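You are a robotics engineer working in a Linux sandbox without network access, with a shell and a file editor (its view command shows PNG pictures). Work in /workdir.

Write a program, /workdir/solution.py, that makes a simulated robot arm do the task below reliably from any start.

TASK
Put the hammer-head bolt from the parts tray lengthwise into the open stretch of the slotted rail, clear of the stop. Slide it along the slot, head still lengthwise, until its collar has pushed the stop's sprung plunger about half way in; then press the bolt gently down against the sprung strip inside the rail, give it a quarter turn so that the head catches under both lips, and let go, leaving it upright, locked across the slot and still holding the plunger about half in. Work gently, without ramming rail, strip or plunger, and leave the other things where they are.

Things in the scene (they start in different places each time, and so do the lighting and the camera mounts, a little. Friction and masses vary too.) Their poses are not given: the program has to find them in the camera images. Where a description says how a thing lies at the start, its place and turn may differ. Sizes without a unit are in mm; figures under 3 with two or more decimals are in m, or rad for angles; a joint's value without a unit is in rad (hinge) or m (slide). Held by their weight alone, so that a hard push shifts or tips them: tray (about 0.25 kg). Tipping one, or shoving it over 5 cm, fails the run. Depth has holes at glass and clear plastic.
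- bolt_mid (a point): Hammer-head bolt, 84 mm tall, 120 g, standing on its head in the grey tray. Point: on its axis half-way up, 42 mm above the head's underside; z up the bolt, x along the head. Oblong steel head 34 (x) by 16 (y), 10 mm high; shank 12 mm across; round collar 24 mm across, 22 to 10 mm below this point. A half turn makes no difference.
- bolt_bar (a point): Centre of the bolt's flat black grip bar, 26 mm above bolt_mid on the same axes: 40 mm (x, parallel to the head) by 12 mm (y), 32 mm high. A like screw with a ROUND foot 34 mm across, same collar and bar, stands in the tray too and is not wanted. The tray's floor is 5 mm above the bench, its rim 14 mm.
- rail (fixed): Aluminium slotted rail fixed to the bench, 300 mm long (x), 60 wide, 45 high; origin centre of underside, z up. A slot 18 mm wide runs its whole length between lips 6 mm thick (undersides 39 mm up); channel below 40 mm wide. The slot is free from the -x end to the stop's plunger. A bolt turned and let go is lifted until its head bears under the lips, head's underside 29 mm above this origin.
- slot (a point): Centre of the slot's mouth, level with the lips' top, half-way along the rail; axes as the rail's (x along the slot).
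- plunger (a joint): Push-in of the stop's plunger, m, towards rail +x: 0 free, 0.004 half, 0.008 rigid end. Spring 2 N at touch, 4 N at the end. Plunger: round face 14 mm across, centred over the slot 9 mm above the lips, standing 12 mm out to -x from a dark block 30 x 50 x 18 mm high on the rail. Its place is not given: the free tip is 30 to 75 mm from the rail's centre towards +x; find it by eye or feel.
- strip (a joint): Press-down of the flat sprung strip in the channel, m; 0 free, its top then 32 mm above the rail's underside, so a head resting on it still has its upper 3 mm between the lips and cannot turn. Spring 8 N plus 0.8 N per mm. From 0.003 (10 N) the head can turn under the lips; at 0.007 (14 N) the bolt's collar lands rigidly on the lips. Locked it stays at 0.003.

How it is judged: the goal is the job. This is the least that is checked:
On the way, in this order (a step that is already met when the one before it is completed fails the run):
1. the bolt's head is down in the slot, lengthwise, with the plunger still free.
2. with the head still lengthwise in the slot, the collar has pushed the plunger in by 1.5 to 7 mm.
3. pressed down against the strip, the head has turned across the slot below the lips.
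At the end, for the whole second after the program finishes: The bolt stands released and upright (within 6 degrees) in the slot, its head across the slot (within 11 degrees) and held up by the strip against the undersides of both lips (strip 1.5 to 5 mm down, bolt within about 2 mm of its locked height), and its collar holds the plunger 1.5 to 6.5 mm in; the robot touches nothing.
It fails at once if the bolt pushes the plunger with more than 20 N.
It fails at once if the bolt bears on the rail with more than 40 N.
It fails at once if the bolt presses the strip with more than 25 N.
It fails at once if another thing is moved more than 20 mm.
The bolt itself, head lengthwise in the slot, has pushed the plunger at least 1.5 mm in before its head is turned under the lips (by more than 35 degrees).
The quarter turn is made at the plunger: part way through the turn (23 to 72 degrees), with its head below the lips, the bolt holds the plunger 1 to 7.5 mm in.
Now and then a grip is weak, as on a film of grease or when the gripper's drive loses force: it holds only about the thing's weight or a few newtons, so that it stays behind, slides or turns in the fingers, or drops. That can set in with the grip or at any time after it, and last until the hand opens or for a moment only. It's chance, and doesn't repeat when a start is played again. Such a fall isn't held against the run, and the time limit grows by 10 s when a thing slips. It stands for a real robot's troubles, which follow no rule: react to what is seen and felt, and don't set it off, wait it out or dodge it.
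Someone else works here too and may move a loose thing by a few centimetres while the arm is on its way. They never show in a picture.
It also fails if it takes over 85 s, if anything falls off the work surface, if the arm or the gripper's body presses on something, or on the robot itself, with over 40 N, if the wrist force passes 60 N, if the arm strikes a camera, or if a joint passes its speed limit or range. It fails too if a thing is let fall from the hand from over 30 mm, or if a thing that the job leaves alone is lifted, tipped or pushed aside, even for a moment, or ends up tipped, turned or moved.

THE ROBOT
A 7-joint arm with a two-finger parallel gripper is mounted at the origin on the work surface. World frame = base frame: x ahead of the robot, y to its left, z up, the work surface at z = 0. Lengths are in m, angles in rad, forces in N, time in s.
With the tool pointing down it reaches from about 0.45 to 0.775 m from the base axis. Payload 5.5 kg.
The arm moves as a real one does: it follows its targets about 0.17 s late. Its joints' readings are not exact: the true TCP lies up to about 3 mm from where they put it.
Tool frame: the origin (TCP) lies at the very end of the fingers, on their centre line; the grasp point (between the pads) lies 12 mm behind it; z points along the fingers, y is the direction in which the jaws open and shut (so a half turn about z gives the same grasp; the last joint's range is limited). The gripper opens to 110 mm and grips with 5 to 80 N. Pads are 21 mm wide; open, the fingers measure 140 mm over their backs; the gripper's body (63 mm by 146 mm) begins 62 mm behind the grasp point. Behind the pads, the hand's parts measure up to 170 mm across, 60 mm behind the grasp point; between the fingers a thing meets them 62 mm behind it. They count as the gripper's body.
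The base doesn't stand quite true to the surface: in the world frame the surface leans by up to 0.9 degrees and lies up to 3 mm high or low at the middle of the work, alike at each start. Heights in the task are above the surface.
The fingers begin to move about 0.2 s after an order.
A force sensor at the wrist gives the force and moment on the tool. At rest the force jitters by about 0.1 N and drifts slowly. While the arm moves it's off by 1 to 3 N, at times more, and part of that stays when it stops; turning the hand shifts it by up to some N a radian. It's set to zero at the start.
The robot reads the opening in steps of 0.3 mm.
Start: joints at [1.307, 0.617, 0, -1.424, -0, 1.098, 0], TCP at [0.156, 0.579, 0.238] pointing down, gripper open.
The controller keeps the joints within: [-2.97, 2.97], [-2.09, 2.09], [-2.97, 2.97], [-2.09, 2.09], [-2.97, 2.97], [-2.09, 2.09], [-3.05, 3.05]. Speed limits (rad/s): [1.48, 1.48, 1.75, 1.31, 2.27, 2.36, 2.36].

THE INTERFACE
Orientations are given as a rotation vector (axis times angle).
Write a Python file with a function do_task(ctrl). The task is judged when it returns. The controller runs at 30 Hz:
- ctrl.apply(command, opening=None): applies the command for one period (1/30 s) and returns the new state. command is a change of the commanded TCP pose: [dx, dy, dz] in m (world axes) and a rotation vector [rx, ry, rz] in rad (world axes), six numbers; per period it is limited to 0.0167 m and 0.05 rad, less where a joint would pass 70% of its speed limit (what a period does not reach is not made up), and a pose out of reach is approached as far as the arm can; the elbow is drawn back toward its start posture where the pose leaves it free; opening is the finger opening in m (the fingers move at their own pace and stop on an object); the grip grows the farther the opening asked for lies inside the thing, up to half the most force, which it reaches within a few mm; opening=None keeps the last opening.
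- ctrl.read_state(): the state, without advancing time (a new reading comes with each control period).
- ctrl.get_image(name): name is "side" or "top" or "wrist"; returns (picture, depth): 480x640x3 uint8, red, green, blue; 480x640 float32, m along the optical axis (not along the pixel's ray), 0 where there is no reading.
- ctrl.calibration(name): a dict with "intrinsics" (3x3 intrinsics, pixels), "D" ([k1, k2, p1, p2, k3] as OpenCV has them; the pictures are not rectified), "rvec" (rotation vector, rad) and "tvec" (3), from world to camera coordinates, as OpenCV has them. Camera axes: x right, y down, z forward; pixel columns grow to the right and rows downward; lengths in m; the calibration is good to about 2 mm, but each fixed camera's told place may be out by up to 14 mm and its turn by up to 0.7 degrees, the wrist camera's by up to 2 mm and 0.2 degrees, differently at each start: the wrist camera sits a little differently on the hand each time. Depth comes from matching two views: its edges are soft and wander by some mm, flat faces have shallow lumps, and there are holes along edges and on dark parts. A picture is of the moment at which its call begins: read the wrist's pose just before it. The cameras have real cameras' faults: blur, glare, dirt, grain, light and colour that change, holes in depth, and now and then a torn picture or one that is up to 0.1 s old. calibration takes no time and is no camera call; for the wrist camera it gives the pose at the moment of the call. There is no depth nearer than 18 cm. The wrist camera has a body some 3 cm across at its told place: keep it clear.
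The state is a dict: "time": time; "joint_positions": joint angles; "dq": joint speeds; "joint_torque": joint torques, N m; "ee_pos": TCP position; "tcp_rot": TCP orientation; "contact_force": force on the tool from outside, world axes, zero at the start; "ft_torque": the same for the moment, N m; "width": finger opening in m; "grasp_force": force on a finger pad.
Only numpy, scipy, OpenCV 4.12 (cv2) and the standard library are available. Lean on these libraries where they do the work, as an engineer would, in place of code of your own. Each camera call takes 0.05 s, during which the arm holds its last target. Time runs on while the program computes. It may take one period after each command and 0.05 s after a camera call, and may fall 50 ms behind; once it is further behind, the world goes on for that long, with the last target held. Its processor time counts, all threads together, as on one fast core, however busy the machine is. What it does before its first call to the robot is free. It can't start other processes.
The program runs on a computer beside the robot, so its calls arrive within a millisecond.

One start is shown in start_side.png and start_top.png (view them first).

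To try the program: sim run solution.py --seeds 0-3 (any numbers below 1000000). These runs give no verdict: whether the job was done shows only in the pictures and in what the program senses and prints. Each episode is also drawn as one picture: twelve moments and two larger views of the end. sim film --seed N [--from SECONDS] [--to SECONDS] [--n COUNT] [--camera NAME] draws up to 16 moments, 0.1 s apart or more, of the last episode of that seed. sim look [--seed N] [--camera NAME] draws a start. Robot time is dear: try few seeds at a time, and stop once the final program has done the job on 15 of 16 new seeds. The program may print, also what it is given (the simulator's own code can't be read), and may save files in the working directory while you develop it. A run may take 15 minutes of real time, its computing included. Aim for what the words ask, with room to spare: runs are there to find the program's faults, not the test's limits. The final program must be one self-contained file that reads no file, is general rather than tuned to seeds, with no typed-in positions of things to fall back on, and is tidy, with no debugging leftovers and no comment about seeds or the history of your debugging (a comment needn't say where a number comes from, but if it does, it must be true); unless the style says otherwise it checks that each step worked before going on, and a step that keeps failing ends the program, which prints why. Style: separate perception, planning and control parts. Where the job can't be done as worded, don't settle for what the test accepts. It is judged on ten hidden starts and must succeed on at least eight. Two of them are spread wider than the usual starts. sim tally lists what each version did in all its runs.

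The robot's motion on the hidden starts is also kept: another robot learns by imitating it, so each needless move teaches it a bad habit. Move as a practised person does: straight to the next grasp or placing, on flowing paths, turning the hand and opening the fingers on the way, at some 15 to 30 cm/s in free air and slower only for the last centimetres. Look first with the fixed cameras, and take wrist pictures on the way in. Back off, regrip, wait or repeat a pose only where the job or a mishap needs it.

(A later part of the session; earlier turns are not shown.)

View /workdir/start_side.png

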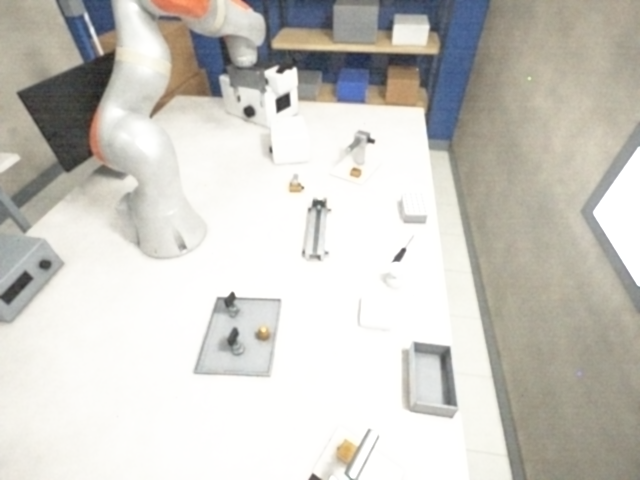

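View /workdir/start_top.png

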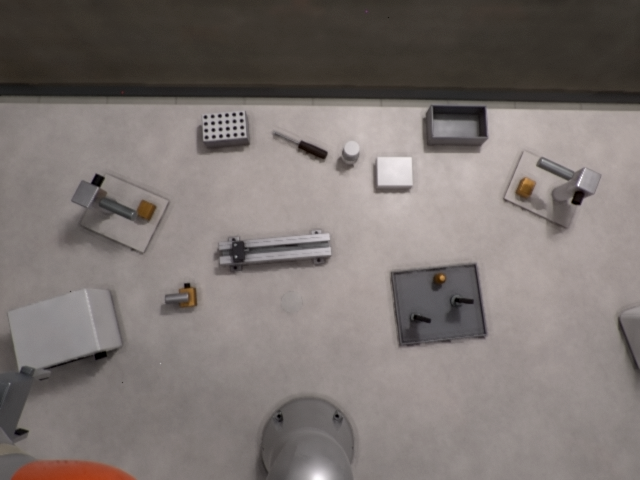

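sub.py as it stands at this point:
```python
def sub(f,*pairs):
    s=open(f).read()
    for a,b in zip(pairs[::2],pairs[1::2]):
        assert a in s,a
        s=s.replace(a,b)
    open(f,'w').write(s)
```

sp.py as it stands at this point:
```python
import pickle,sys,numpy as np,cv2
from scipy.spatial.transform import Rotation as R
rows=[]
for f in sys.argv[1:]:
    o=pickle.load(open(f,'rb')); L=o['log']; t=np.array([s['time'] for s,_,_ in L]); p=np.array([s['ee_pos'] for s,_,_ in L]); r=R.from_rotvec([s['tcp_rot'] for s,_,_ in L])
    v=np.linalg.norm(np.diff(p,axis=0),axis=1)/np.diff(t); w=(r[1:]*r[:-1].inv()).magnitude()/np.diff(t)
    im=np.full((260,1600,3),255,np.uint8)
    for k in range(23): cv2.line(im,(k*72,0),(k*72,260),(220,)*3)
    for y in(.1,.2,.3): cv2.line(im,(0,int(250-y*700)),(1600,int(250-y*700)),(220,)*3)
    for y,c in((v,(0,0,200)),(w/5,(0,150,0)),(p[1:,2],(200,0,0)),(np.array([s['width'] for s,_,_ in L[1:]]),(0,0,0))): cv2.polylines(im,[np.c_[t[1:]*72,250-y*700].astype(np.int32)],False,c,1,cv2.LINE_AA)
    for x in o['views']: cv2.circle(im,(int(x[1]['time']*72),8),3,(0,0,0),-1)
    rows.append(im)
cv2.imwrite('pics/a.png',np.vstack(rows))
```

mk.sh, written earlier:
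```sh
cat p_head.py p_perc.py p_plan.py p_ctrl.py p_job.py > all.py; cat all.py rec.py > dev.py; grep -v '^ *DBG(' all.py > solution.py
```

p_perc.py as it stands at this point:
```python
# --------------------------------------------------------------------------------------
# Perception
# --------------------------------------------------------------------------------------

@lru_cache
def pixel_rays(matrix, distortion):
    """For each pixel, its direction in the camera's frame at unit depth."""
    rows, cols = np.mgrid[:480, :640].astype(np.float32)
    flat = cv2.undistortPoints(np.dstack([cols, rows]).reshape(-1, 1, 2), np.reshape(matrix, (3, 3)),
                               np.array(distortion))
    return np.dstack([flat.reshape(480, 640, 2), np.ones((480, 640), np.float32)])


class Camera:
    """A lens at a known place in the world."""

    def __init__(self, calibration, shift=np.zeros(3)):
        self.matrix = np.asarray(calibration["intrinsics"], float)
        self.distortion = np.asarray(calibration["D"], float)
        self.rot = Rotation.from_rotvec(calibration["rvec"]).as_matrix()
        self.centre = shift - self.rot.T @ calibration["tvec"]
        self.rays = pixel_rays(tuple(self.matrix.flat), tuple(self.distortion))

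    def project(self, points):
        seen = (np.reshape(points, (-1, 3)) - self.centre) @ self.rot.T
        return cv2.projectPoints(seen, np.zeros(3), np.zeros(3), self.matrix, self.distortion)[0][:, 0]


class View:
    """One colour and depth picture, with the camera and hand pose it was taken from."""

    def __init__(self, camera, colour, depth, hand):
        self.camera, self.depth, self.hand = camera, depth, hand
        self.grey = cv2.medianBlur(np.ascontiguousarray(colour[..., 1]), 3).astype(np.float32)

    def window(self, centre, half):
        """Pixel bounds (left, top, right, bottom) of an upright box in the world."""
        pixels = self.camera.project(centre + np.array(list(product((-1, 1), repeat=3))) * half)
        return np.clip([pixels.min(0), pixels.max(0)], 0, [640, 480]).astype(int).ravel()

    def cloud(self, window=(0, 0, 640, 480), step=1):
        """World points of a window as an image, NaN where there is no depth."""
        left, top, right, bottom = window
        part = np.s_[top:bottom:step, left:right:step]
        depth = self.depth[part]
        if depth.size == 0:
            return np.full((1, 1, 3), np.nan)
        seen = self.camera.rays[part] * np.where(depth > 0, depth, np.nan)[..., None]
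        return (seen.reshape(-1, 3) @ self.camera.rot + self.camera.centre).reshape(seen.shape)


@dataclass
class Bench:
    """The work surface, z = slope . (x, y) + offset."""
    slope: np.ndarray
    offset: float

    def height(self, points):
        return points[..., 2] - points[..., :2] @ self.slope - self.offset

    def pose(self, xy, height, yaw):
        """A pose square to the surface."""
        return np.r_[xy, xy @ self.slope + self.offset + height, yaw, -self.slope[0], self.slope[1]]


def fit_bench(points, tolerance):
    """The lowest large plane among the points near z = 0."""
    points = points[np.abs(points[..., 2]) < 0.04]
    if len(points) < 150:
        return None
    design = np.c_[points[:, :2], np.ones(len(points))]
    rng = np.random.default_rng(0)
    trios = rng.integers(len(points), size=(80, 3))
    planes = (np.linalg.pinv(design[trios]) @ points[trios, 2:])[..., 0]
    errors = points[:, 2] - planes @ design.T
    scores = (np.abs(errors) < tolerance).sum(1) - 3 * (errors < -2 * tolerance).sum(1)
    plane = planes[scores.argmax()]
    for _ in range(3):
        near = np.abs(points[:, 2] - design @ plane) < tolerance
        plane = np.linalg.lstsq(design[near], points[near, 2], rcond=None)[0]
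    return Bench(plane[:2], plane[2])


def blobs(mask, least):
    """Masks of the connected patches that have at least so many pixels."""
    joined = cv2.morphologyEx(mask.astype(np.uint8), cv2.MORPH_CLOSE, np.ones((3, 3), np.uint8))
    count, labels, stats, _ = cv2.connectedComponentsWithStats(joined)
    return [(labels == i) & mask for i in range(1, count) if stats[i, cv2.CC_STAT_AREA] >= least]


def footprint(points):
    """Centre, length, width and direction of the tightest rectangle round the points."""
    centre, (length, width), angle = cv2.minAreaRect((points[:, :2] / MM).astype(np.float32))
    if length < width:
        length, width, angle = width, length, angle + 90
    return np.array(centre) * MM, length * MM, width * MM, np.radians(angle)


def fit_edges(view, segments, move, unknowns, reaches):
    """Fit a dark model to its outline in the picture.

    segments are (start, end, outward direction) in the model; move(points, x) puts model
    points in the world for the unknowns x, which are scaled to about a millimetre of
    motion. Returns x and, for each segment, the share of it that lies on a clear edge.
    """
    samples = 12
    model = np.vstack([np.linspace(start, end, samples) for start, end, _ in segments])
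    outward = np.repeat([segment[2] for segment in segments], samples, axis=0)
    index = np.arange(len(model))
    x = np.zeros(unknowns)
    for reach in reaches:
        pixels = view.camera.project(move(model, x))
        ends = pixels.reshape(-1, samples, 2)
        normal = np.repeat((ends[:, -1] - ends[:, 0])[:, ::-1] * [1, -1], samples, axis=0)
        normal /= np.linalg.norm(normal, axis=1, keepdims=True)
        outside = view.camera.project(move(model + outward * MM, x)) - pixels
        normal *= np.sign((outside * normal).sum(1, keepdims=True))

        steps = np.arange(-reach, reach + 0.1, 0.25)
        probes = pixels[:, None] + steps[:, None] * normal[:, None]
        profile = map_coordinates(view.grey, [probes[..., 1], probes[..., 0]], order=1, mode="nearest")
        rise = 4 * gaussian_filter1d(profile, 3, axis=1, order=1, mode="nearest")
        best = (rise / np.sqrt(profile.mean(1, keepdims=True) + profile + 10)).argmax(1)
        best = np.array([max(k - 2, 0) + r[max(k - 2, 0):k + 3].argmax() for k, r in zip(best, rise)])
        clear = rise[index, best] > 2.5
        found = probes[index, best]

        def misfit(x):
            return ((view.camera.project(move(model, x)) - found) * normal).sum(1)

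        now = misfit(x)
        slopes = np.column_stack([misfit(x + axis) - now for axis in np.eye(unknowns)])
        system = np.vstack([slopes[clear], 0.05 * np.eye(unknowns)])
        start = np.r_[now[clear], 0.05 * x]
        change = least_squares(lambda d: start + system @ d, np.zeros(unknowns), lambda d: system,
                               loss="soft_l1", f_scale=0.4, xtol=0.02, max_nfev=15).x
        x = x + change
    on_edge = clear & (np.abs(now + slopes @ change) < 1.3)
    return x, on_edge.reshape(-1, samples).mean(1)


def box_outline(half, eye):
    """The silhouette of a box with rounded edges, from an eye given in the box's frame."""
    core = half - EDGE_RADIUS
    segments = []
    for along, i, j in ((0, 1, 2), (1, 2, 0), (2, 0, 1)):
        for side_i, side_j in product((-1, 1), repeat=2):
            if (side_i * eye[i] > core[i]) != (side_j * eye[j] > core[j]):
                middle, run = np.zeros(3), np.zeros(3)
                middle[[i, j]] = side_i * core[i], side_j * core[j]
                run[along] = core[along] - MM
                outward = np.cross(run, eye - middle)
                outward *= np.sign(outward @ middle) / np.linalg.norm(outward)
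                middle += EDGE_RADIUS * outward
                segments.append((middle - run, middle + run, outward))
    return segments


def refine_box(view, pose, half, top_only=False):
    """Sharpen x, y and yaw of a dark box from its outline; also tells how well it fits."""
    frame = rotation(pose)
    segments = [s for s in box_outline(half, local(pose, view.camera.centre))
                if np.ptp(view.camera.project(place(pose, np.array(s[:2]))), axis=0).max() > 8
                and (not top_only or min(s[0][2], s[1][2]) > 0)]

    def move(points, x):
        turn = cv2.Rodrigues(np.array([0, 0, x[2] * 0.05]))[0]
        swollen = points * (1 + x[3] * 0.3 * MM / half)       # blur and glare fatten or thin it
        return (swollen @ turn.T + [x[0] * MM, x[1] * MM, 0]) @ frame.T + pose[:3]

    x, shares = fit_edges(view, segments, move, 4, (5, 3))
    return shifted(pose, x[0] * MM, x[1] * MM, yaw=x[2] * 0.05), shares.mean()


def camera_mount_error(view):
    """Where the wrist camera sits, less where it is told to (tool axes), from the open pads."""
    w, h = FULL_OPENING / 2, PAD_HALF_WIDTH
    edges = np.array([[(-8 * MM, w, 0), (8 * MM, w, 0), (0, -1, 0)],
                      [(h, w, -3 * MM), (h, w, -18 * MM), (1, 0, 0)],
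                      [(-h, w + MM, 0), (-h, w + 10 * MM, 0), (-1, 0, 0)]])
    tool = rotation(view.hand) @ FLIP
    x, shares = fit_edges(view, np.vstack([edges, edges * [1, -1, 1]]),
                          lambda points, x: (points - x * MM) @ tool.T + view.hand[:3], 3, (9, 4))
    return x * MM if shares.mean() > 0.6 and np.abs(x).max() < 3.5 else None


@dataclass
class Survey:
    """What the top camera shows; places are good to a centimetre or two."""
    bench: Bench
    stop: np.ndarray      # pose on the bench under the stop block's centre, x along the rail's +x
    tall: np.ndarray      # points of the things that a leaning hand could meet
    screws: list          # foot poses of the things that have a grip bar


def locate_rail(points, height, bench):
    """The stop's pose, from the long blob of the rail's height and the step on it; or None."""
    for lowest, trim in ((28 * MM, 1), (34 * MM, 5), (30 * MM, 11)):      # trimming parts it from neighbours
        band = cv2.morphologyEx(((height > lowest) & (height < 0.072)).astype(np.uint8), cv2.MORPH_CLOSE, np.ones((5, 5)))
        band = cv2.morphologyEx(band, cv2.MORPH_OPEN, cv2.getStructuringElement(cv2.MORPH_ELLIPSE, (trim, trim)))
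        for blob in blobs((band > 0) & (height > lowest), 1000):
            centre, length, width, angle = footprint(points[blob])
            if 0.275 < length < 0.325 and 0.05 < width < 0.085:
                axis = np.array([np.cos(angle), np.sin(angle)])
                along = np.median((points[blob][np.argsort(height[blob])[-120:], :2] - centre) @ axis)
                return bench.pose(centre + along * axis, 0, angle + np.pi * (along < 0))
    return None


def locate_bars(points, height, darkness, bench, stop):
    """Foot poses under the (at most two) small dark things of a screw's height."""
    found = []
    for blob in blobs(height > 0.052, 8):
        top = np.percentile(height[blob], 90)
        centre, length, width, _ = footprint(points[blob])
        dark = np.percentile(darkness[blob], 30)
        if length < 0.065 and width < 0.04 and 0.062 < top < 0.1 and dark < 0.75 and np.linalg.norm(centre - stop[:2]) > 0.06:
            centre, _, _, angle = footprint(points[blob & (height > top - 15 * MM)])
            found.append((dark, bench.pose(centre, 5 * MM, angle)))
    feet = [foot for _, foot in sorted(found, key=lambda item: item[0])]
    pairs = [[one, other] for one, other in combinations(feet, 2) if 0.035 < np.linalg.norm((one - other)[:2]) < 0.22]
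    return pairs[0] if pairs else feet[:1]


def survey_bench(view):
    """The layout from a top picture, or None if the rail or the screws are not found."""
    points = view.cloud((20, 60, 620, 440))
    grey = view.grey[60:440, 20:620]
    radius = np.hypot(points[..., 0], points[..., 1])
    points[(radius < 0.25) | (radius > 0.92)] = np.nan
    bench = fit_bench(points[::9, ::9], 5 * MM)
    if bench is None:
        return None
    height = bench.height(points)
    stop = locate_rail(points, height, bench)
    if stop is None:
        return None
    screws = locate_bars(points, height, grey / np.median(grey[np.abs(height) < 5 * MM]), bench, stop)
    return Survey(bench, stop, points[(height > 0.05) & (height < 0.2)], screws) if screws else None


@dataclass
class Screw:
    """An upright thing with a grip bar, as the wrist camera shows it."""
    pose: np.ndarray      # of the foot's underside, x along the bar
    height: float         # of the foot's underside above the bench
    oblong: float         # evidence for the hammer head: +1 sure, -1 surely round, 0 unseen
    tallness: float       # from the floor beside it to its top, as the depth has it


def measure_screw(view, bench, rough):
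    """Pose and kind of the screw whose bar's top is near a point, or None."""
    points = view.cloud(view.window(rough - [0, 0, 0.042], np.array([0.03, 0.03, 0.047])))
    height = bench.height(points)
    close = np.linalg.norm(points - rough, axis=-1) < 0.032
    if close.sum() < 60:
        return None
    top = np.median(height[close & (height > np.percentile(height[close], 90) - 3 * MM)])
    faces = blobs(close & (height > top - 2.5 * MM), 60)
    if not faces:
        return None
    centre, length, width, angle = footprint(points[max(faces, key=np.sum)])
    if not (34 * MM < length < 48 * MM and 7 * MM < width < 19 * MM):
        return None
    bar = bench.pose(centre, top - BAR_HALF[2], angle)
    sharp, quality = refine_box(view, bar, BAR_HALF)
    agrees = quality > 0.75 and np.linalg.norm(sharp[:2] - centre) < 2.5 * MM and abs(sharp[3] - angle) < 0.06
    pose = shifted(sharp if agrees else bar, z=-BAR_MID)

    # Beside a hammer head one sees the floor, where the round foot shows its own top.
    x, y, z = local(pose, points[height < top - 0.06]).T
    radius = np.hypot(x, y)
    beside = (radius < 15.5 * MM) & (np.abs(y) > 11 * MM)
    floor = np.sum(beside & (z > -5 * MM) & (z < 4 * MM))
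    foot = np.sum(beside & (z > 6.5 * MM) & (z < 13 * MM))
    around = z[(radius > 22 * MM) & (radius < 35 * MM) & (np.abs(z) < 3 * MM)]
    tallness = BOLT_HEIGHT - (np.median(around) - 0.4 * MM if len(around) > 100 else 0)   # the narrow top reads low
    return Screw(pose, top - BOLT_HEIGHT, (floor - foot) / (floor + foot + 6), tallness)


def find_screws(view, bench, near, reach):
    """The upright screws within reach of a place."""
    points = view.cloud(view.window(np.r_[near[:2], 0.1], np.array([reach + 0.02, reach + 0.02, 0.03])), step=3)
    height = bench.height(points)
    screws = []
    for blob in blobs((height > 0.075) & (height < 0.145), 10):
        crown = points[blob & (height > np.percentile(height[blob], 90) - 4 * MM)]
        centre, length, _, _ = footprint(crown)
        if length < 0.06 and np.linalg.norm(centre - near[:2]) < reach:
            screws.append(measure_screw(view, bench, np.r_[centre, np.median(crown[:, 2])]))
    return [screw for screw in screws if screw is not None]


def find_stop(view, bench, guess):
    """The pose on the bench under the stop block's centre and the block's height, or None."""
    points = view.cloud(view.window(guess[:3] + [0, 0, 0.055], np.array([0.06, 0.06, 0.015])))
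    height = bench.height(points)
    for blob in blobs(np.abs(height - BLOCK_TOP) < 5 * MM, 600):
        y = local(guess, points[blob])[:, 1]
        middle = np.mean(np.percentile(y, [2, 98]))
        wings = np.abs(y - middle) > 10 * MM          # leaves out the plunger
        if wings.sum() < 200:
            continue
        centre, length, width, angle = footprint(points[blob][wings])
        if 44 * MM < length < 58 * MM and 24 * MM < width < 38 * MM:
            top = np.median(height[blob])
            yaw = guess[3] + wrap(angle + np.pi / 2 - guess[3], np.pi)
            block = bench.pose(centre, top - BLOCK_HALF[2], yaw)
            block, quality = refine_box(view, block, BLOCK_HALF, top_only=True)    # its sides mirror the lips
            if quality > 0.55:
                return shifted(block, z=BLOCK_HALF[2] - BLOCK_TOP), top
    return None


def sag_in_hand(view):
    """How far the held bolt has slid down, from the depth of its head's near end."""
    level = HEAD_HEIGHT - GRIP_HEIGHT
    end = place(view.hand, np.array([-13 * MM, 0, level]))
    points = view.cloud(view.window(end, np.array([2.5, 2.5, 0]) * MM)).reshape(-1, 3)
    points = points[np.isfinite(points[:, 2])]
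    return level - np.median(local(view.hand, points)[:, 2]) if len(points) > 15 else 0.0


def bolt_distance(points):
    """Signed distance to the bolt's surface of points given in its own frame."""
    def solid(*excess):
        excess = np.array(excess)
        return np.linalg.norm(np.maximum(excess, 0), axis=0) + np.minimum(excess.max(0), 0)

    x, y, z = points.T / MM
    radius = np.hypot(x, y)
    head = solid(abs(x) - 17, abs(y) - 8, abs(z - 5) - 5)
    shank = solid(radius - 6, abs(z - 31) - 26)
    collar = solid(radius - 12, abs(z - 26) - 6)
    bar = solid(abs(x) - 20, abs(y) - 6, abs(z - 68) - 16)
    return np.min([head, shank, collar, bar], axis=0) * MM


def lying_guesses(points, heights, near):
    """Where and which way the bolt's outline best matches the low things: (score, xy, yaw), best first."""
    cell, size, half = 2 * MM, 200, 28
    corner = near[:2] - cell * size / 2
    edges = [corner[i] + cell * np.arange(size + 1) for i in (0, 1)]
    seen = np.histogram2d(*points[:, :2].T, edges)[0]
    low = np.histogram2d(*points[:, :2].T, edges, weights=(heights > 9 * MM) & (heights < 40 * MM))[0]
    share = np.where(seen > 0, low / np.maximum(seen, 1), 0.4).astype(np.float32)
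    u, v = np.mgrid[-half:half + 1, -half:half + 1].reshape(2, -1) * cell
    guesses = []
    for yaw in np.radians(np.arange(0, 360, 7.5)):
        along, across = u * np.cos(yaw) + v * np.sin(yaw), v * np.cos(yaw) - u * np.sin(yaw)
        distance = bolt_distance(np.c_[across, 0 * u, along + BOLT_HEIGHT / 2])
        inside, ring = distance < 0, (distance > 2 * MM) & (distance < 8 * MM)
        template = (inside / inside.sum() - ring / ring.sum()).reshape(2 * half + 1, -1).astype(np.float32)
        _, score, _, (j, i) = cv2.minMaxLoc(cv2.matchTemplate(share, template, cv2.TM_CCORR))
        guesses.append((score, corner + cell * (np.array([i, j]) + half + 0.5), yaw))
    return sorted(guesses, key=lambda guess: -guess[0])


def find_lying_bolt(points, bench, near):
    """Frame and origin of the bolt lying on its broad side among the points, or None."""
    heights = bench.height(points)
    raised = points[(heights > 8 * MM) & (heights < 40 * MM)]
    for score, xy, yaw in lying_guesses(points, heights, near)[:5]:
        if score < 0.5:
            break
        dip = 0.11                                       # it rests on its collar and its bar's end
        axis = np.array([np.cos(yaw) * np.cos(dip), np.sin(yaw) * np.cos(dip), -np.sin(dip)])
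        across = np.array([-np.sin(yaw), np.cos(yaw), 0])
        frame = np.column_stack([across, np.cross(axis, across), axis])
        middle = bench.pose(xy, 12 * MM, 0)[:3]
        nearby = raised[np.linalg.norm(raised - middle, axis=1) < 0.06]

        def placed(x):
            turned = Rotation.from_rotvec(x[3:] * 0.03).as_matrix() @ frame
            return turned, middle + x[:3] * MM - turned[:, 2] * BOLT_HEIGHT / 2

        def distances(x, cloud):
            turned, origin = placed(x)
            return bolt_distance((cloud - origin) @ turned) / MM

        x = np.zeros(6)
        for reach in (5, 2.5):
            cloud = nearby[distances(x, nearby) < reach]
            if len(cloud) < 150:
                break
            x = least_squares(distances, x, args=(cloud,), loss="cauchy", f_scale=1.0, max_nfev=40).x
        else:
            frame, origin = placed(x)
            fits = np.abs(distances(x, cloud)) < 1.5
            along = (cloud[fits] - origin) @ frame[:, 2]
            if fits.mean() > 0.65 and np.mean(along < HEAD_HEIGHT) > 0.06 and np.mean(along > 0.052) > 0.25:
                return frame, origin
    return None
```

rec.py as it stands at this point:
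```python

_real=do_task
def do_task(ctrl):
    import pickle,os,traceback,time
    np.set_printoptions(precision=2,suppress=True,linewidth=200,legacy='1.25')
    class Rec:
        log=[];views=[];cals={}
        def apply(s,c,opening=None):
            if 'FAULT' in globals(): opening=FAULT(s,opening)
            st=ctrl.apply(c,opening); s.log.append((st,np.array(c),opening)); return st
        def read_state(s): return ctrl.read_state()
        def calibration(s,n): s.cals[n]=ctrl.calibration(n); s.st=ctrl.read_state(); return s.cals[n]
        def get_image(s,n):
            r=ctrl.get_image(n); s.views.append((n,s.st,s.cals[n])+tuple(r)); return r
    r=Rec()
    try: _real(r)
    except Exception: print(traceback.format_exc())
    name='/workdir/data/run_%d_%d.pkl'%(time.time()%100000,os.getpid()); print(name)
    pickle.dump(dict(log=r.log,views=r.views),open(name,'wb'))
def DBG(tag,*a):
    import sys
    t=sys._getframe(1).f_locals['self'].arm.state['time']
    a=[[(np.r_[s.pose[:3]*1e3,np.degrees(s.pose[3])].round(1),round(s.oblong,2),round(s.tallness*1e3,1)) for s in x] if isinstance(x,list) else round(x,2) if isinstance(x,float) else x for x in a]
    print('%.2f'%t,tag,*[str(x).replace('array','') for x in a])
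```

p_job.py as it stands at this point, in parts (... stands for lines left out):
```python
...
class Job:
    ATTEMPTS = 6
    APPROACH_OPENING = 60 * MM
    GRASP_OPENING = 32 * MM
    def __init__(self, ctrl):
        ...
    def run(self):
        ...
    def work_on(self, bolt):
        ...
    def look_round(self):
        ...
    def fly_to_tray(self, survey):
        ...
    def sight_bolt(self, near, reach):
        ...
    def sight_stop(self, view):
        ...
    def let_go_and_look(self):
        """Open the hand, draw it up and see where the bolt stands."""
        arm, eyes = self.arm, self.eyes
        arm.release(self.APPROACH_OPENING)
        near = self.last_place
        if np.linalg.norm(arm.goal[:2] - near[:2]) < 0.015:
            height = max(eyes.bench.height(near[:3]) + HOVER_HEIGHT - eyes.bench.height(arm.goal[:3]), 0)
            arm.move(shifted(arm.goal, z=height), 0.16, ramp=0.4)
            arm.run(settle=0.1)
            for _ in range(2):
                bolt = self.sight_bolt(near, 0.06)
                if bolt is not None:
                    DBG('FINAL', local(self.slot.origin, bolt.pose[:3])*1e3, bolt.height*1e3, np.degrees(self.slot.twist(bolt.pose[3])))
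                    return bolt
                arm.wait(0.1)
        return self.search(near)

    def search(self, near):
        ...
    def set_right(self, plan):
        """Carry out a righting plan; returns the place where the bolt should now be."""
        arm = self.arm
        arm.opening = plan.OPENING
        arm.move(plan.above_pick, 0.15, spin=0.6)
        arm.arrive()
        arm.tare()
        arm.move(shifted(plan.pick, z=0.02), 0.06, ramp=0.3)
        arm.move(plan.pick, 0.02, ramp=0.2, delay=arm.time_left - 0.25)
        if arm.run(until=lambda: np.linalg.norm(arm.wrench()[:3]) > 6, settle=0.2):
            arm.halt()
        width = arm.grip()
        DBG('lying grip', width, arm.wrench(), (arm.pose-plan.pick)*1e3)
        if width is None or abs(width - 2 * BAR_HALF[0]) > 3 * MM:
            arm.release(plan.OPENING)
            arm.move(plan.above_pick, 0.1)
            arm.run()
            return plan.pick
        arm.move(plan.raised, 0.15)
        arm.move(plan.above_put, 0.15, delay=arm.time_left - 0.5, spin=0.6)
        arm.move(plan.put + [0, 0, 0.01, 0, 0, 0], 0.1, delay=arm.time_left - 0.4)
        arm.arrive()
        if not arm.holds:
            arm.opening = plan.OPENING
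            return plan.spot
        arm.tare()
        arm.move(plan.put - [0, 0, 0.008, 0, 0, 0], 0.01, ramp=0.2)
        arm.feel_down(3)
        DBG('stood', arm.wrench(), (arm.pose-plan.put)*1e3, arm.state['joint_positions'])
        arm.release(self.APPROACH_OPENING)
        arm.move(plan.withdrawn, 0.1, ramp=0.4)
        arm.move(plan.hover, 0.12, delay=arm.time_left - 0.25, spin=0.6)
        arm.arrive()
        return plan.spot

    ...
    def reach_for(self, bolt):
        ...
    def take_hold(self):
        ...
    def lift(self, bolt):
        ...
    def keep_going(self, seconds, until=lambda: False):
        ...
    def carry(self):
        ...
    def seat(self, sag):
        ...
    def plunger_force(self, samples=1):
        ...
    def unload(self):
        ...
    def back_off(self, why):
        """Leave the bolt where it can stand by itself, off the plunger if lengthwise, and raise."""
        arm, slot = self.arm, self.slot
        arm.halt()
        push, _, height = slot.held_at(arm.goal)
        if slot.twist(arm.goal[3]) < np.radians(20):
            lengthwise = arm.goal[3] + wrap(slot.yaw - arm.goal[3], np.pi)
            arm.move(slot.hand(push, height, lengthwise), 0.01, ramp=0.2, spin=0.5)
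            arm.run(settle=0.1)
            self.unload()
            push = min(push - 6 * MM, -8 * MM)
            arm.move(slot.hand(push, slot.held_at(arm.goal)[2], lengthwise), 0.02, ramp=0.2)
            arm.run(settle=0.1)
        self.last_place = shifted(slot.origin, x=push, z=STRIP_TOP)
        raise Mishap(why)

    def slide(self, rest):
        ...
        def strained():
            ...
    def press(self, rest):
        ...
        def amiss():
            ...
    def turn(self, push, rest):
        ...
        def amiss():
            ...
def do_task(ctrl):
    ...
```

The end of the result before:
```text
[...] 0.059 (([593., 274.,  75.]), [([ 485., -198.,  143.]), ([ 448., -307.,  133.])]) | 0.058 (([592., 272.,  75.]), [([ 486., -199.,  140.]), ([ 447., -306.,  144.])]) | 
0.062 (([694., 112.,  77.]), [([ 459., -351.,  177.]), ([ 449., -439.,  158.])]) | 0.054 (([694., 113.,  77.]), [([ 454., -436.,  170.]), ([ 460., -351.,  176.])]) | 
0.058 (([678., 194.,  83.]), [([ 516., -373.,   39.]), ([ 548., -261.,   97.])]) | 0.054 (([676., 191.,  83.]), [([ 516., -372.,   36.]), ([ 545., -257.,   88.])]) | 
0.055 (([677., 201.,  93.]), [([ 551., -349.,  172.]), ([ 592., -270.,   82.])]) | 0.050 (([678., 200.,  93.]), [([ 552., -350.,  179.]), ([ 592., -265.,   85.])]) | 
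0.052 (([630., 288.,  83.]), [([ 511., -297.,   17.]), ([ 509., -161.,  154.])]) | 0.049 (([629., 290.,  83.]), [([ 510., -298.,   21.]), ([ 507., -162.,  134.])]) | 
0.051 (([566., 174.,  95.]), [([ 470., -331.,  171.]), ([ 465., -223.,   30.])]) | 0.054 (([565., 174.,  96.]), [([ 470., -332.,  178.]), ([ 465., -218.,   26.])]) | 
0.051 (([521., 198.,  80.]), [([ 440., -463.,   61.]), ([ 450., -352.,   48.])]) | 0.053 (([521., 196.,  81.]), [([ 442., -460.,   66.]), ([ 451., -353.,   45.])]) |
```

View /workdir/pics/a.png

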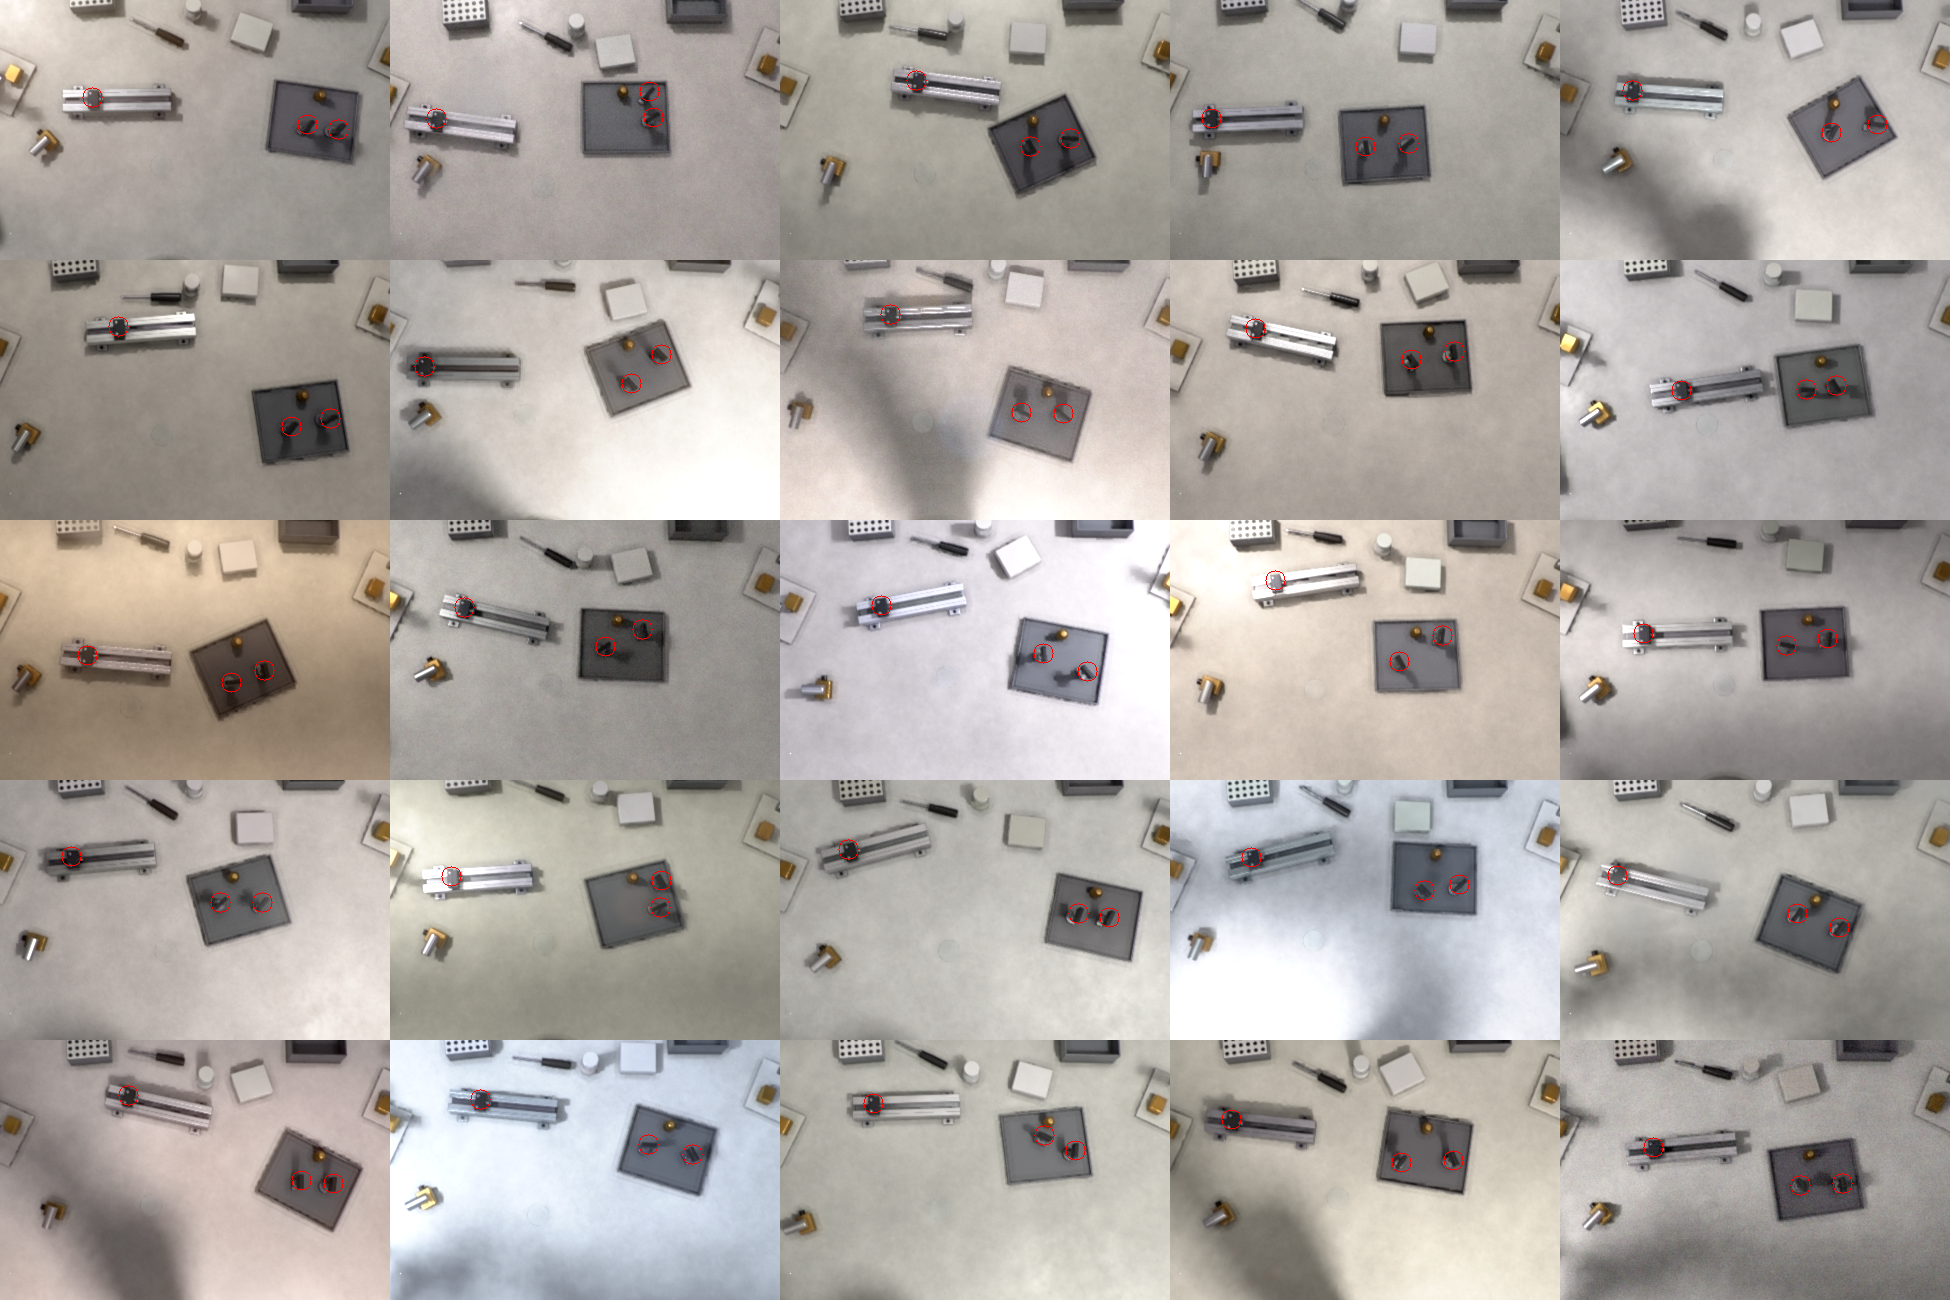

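```bash
cd /workdir; python3 - <<'E'
from sub import sub
sub('p_perc.py','''            block = bench.pose(centre, top - BLOCK_HALF[2], yaw)
            block, quality = refine_box(view, block, BLOCK_HALF, top_only=True)    # its sides mirror the lips
            if quality > 0.55:
                return shifted(block, z=BLOCK_HALF[2] - BLOCK_TOP), top
''','''            rough = bench.pose(centre, top - BLOCK_HALF[2], yaw)
            block, quality = refine_box(view, rough, BLOCK_HALF, top_only=True)    # its sides mirror the lips
            if quality < 0.55:
                block = bench.pose(centre, top - BLOCK_HALF[2], guess[3])
            DBG_Q = quality
            return shifted(block, z=BLOCK_HALF[2] - BLOCK_TOP), top
'''.replace("            DBG_Q = quality\n","            DBG('q', quality) if quality < .75 else 0\n"))
sub('rec.py',"t=sys._getframe(1).f_locals['self'].arm.state['time']","L=sys._getframe(1).f_locals; t=L['self'].arm.state['time'] if 'self' in L else 0")
sub('p_job.py','''        arm.release(self.APPROACH_OPENING)
        near = self.last_place
''','''        near = self.last_place
        on_rail = eyes.bench.height(near[:3]) > 0.02     # in the tray the other screw may be close
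        arm.release(self.APPROACH_OPENING if on_rail else self.GRASP_OPENING)
''','''            arm.run(settle=0.1)
            for _ in range(2)''','''            arm.run(lead=0.3)
            arm.opening = self.APPROACH_OPENING
            arm.run(settle=0.1)
            for _ in range(2)''')
E
sh mk.sh; sim run dev.py --seeds 30-37 | grep -v drawn | tee out.txt; python3 sp.py $(grep -o '/workdir/data.*' out.txt | head -6)
```

View /workdir/pics/a.png

```text
seed 30: ran (21.1 s)
  peaks (forces smoothed over 0.04 s; joint_speed as a share of its limit): {'wrist_N': 11.33, 'joint_speed': 0.37}
  printed:
    3.77 tray 0.76 [(([ 527.3, -186.3,    4.4,   66.3]), -0.94, 84.1)]
    4.08 sight [(([ 497.2, -254.8,    5.5,   55.3]), 0.92, 84.2)]
    4.93 sight [(([ 497.1, -254.1,    5.6,   55.1]), 0.85, 84.3)]
    6.78 lift 0.01 9.08
    9.33 stop [-1.35 -5.03 17.79] 91.7 63.11 [-88.48 -28.89 130.95]
    10.08 stop [ 0.26 -1.62  0.35] 92.97 63.05 [-28.24  -0.1   92.51]
    10.27 stop [ 0.11 -0.08 -3.3 ] 93.0 63.02 [-28.32   2.2   80.68]
    10.45 stop [-0.18 -0.05  3.54] 93.15 62.96 [-28.16   1.33  76.21]
    10.63 stop [ 0.1  -0.07 -1.68] 93.12 63.07 [-27.96   0.44  67.47]
    10.82 stop [-0.03  0.26  1.73] 92.99 62.95 [-28.09   0.23  68.07]
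    11.00 stop [-0.05 -0.07 -0.17] 93.06 62.97 [-27.97  -0.24  66.95]
    13.05 touch True -0.61 31.44 [-0.39  0.45  5.13]
    14.68 plunger True 0.62
    15.18 pushed 3.06 [-2.66 -0.35  0.3  -0.08  0.66 -0.  ]
    16.18 pressed False [-3.74  1.73 11.53  0.4   0.92 -0.01]
    18.38 turned False 89.78 [-2.52 -1.65  9.39 -0.09  0.64  0.07]
    19.75 sight [(([474.6, 270.2,  26.7,   2.6]), 0.49, 84.0)]
    19.75 FINAL [ 4.6  -0.39 28.83] 28.83 89.55
    Done: the bolt is locked across the slot and holds the plunger about half in.
    /workdir/data/run_21986_13283.pkl
seed 31: ran (21.07 s)
  peaks (forces smoothed over 0.04 s; joint_speed as a share of its limit): {'wrist_N': 11.53, 'joint_speed': 0.37}
  printed:
    4.17 tray 0.8 [(([ 425.6, -310.4,    6. ,   89. ]), 0.94, 84.3)]
    4.68 sight [(([ 425.3, -313.6,    6.7,   92.4]), 0.91, 83.9)]
    5.53 sight [(([ 425. , -313.1,    6.7,   91.9]), 0.81, 83.9)]
    7.38 lift -0.06 9.07
    10.13 stop [ 5.55 17.8  -2.2 ] 89.09 62.92 [-76.42 -15.28 111.32]
    10.88 stop [-6.65 -2.5   0.19] 89.37 63.08 [-28.24  -0.34  80.87]
    11.07 stop [ 0.04 -0.04  0.3 ] 89.42 62.99 [-21.5    2.55  73.35]
    13.15 touch True -0.16 31.39 [-1.17 -0.85  8.08]
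    14.72 plunger True 0.03
    15.15 pushed 3.1 [-2.94 -0.34 -0.02 -0.06  0.67 -0.  ]
    16.15 pressed False [-4.42  1.64 11.42  0.44  0.92  0.01]
    18.35 turned False 89.78 [-5.13 -0.19  9.71  0.14  0.87 -0.01]
    19.72 sight [(([496.3, 235.6,  27.4,   1.1]), 0.4, 83.8)]
    19.72 FINAL [ 4.37 -0.5  28.8 ] 28.67 88.35
    Done: the bolt is locked across the slot and holds the plunger about half in.
    /workdir/data/run_21984_13285.pkl
seed 32: ran (19.8 s)
  peaks (forces smoothed over 0.04 s; joint_speed as a share of its limit): {'wrist_N': 11.15, 'joint_speed': 0.41}
  printed:
    3.77 tray 0.82 [(([ 563. , -183.3,    6.1,  130.3]), 0.92, 83.7)]
    4.18 sight [(([ 562.3, -183.9,    4.7,  129.9]), 0.93, 84.1)]
    5.00 sight [(([ 562.1, -183.5,    4.9,  130.6]), 0.86, 84.3)]
    6.85 lift -0.1 9.06
    8.87 stop [-22.72  -5.25  -1.46] 85.09 63.35 [-75.03 -28.81 111.13]
    9.62 stop [0.26 0.23 1.31] 84.98 62.89 [-27.87  -0.02  82.94]
    9.80 stop [-0.06  0.02 -0.34] 85.02 63.01 [-28.16  -0.25  73.99]
    11.88 touch True -0.95 30.78 [-0.52 -0.42  8.24]
    13.45 plunger True 0.02
    13.88 pushed 3.03 [-2.21 -0.19  0.32 -0.06  0.65  0.  ]
    14.88 pressed False [-3.55  1.32 11.39  0.39  0.87  0.01]
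    17.08 turned False 89.78 [-1.15  1.09  9.83 -0.    0.58 -0.  ]
    18.45 sight [(([499.3, 171.7,  27.6, 174.7]), 0.46, 83.8)]
    18.45 FINAL [ 4.16 -0.67 28.82] 28.68 89.7
    Done: the bolt is locked across the slot and holds the plunger about half in.
    /workdir/data/run_21982_13284.pkl
seed 33: ran (26.77 s)
  peaks (forces smoothed over 0.04 s; joint_speed as a share of its limit): {'wrist_N': 11.37, 'joint_speed': 0.38}
  printed:
    4.03 tray 0.6 [(([ 500.1, -226.6,    5.5,   76.3]), 0.92, 84.3)]
    4.75 sight [(([ 499.4, -227.3,    6.2,   74.2]), 0.87, 83.8)]
    5.57 sight [(([ 499.8, -227.1,    6.1,   73.9]), 0.59, 83.8)]
    7.42 lift 0.01 9.07
    9.73 stop [-2.73 -4.61 -3.25] 82.91 62.95 [-73.69 -26.09 109.19]
    10.48 stop [ 0.54  0.13 -0.23] 83.22 62.93 [-28.13  -0.04  81.31]
    10.67 stop [ 0.02  0.21 -0.25] 82.97 62.98 [-28.51   0.01  74.31]
    12.72 touch True 0.29 32.1 [-0.92 -0.17  4.82]
    14.72 plunger False 2.37
    17.22 sight [(([488.1, 206.5,  30.1,  82.8]), -0.74, 84.0)]
    17.22 FINAL [-11.53   0.12  31.79] 31.79 0.19
    17.2 s: the plunger is not felt where the collar should meet it; taking the bolt again
    17.77 sight [(([488.1, 206.3,  30.1,  82.9]), -0.78, 84.0)]
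    20.42 plunger True 0.06
    20.85 pushed 3.09 [-3.11 -0.17  0.72 -0.05  0.66  0.  ]
    21.85 pressed False [-4.57  1.52 11.67  0.44  0.99  0.01]
    24.05 turned False 89.78 [-2.87 -1.12  9.56 -0.01  0.69  0.02]
    25.42 sight [(([490.7, 222.1,  27.1, 172.9]), 0.48, 84.0)]
    25.42 FINAL [ 4.31 -0.54 28.86] 28.86 89.91
    Done: the bolt is locked across the slot and holds the plunger about half in.
    /workdir/data/run_21989_13286.pkl
seed 34: ran (20.33 s)
  peaks (forces smoothed over 0.04 s; joint_speed as a share of its limit): {'wrist_N': 11.39, 'joint_speed': 0.49}
  printed:
    3.80 tray 0.71 [(([ 502.2, -182.5,    5.1,  159.2]), 0.91, 84.1)]
    4.45 sight [(([ 502. , -182.4,    5.1,  157.9]), 0.94, 84.1)]
    5.30 sight [(([ 503.2, -182.5,    5.5,  159.1]), 0.82, 84.1)]
    7.15 lift 0.17 9.08
    9.20 stop [ 9.24 -5.98  4.53] 93.24 62.98 [-122.43  -40.03  116.5 ]
    9.95 stop [ 1.35 -1.53  0.45] 94.7 63.05 [-29.16  -0.61  97.46]
    10.13 stop [0.   0.11 0.22] 94.63 63.14 [-29.28   1.96  87.6 ]
    12.22 touch True 0.11 31.57 [-0.96 -1.13  7.79]
    13.88 plunger True 0.87
    14.42 pushed 3.14 [-2.81 -0.72  0.42 -0.09  0.67 -0.  ]
    15.42 pressed False [-3.88  0.92 11.86  0.36  0.89  0.01]
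    17.62 turned False 89.78 [-2.7  -0.29 10.31  0.15  0.87  0.02]
    18.98 sight [(([428.2, 254.6,  27.3,   4.7]), 0.62, 83.9)]
    18.98 FINAL [ 3.89  0.09 29.42] 28.58 89.9
    Done: the bolt is locked across the slot and holds the plunger about half in.
    /workdir/data/run_22011_15821.pkl
seed 35: ran (28.47 s)
  peaks (forces smoothed over 0.04 s; joint_speed as a share of its limit): {'wrist_N': 10.73, 'joint_speed': 0.54}
  printed:
    4.43 tray 0.54 [(([ 440.8, -350.9,    6.1,  163.1]), 0.93, 83.9), (([ 382.4, -404.7,    6.7,   90. ]), -0.92, 83.9)]
    5.22 sight [(([ 440.7, -349.6,    6.1,  162.9]), 0.52, 84.3)]
    6.03 sight [(([ 440.9, -350.3,    6.2,  162.8]), 0.77, 84.4)]
    7.88 lift -0.18 9.07
    10.70 stop [ -4.4   -2.26 -13.25] 102.56 63.21 [-78.71  11.36  99.78]
    11.45 stop [ 0.58 -1.79  0.9 ] 103.15 63.05 [-28.09   0.09  77.34]
    11.63 stop [0.   0.03 0.18] 103.1 63.03 [-28.59   2.09  71.03]
    13.72 touch True -0.83 30.89 [-1.29  0.09  8.38]
    15.45 plunger True 1.42
    16.05 pushed 1.04 [-0.98  0.11  2.3  -0.    0.22 -0.  ]
    18.78 sight [(([646.8, 163.7,  31.4, 105. ]), -0.77, 84.0)]
    18.78 FINAL [-9.64  0.62 32.  ] 31.63 1.92
    18.8 s: the plunger does not push back as it should; taking the bolt again
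    19.37 sight [(([647.2, 163.7,  31.4, 104. ]), -0.82, 84.0)]
    22.05 plunger True 0.42
    22.55 pushed 3.16 [-2.81 -0.28  0.61 -0.02  0.68  0.01]
    23.55 pressed False [-3.28  2.18 11.25  0.53  0.71  0.01]
    25.75 turned False 89.78 [-2.86  1.62 10.41  0.1   0.67  0.03]
    27.12 sight [(([644.5, 178.1,  28.3,  14. ]), 0.45, 83.9)]
    27.12 FINAL [ 4.94 -0.37 29.06] 28.67 89.14
    Done: the bolt is locked across the slot and holds the plunger about half in.
    /workdir/data/run_22024_15824.pkl
seed 36: ran (24.85 s, 0.05 s of it while the program computed)
  peaks (forces smoothed over 0.04 s; joint_speed as a share of its limit): {'wrist_N': 10.98, 'joint_speed': 0.39}
  printed:
    4.08 tray 0.86 [(([ 405.6, -304.1,    4.6,   35.2]), -0.93, 84.4)]
    4.50 sight [(([ 358.9, -382.2,    6.5,   85.8]), 0.93, 83.8)]
    5.35 sight [(([ 358.2, -381.6,    6.6,   85.5]), 0.8, 84.1)]
    7.20 lift -0.23 9.08
    10.25 stop [ 5.22 -5.52 -2.72] 87.69 63.02 [-73.14   1.33 108.9 ]
    11.00 stop [1.21 1.38 0.07] 86.73 63.07 [-28.17   0.06  78.15]
    11.18 stop [-1.22 -1.78  0.21] 87.52 62.96 [-29.15  -1.79  71.72]
    11.37 stop [ 0.    0.03 -0.18] 87.45 62.99 [-27.42   1.15  68.59]
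    13.32 touch True 5.27 37.17 [-1.11 -0.7   7.75]
    14.93 sight [(([657.9, 131.9,  31.3,  87.6]), -0.75, 83.9)]
    14.93 FINAL [-27.67   0.17  31.77] 31.76 0.17
    14.9 s: the bolt has slid down in the fingers; taking the bolt again
    15.48 sight [(([658. , 131.8,  31.3,  87.5]), -0.73, 84.1)]
    18.43 plunger True 0.41
    18.93 pushed 3.02 [-2.83  0.15  0.78 -0.01  0.65  0.  ]
    19.93 pressed False [-3.45  2.25 11.68  0.54  0.85  0.01]
    22.13 turned False 89.78 [-1.82  1.72  9.75 -0.07  0.66  0.02]
    23.50 sight [(([660. , 163.7,  28.1, 176.8]), 0.65, 83.9)]
    23.50 FINAL [ 4.17 -0.48 28.84] 28.82 89.37
    Done: the bolt is locked across the slot and holds the plunger about half in.
    /workdir/data/run_22023_15934.pkl
seed 37: ran (21.7 s)
  peaks (forces smoothed over 0.04 s; joint_speed as a share of its limit): {'wrist_N': 11.31, 'joint_speed': 0.39}
  printed:
    4.30 tray 0.56 [(([ 394.5, -318.3,    4.7,  153.9]), -0.89, 84.3)]
    4.78 sight [(([ 391.1, -429.2,    7.1,   28.3]), 0.26, 84.2)]
    5.63 sight [(([ 390.6, -428.8,    7. ,   27.4]), 0.72, 84.2)]
    7.48 lift 0.09 9.07
    10.77 stop [-1.73  5.75 -6.6 ] 96.18 63.1 [-76.69  -0.17 106.85]
    11.52 stop [ 0.2  -0.04  0.47] 95.88 63.01 [-28.11  -0.08  78.64]
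    11.70 stop [-0.03 -0.03 -0.01] 95.95 62.97 [-28.05  -0.04  71.87]
    13.78 touch True -0.26 31.34 [-0.86  0.24  7.75]
    15.35 plunger True -0.01
    15.78 pushed 3.04 [-2.27 -0.11  0.3  -0.01  0.65 -0.01]
    16.78 pressed False [-3.14  2.49 11.5   0.58  0.83 -0.  ]
    18.98 turned False 89.78 [-0.35 -2.74  9.74 -0.03  0.74 -0.06]
    20.35 sight [(([637.1, 201.6,  27.6,   5.1]), 0.62, 83.9)]
    20.35 FINAL [ 3.46 -0.8  28.78] 28.71 89.15
    Done: the bolt is locked across the slot and holds the plunger about half in.
    /workdir/data/run_22018_16141.pkl
8 run
```

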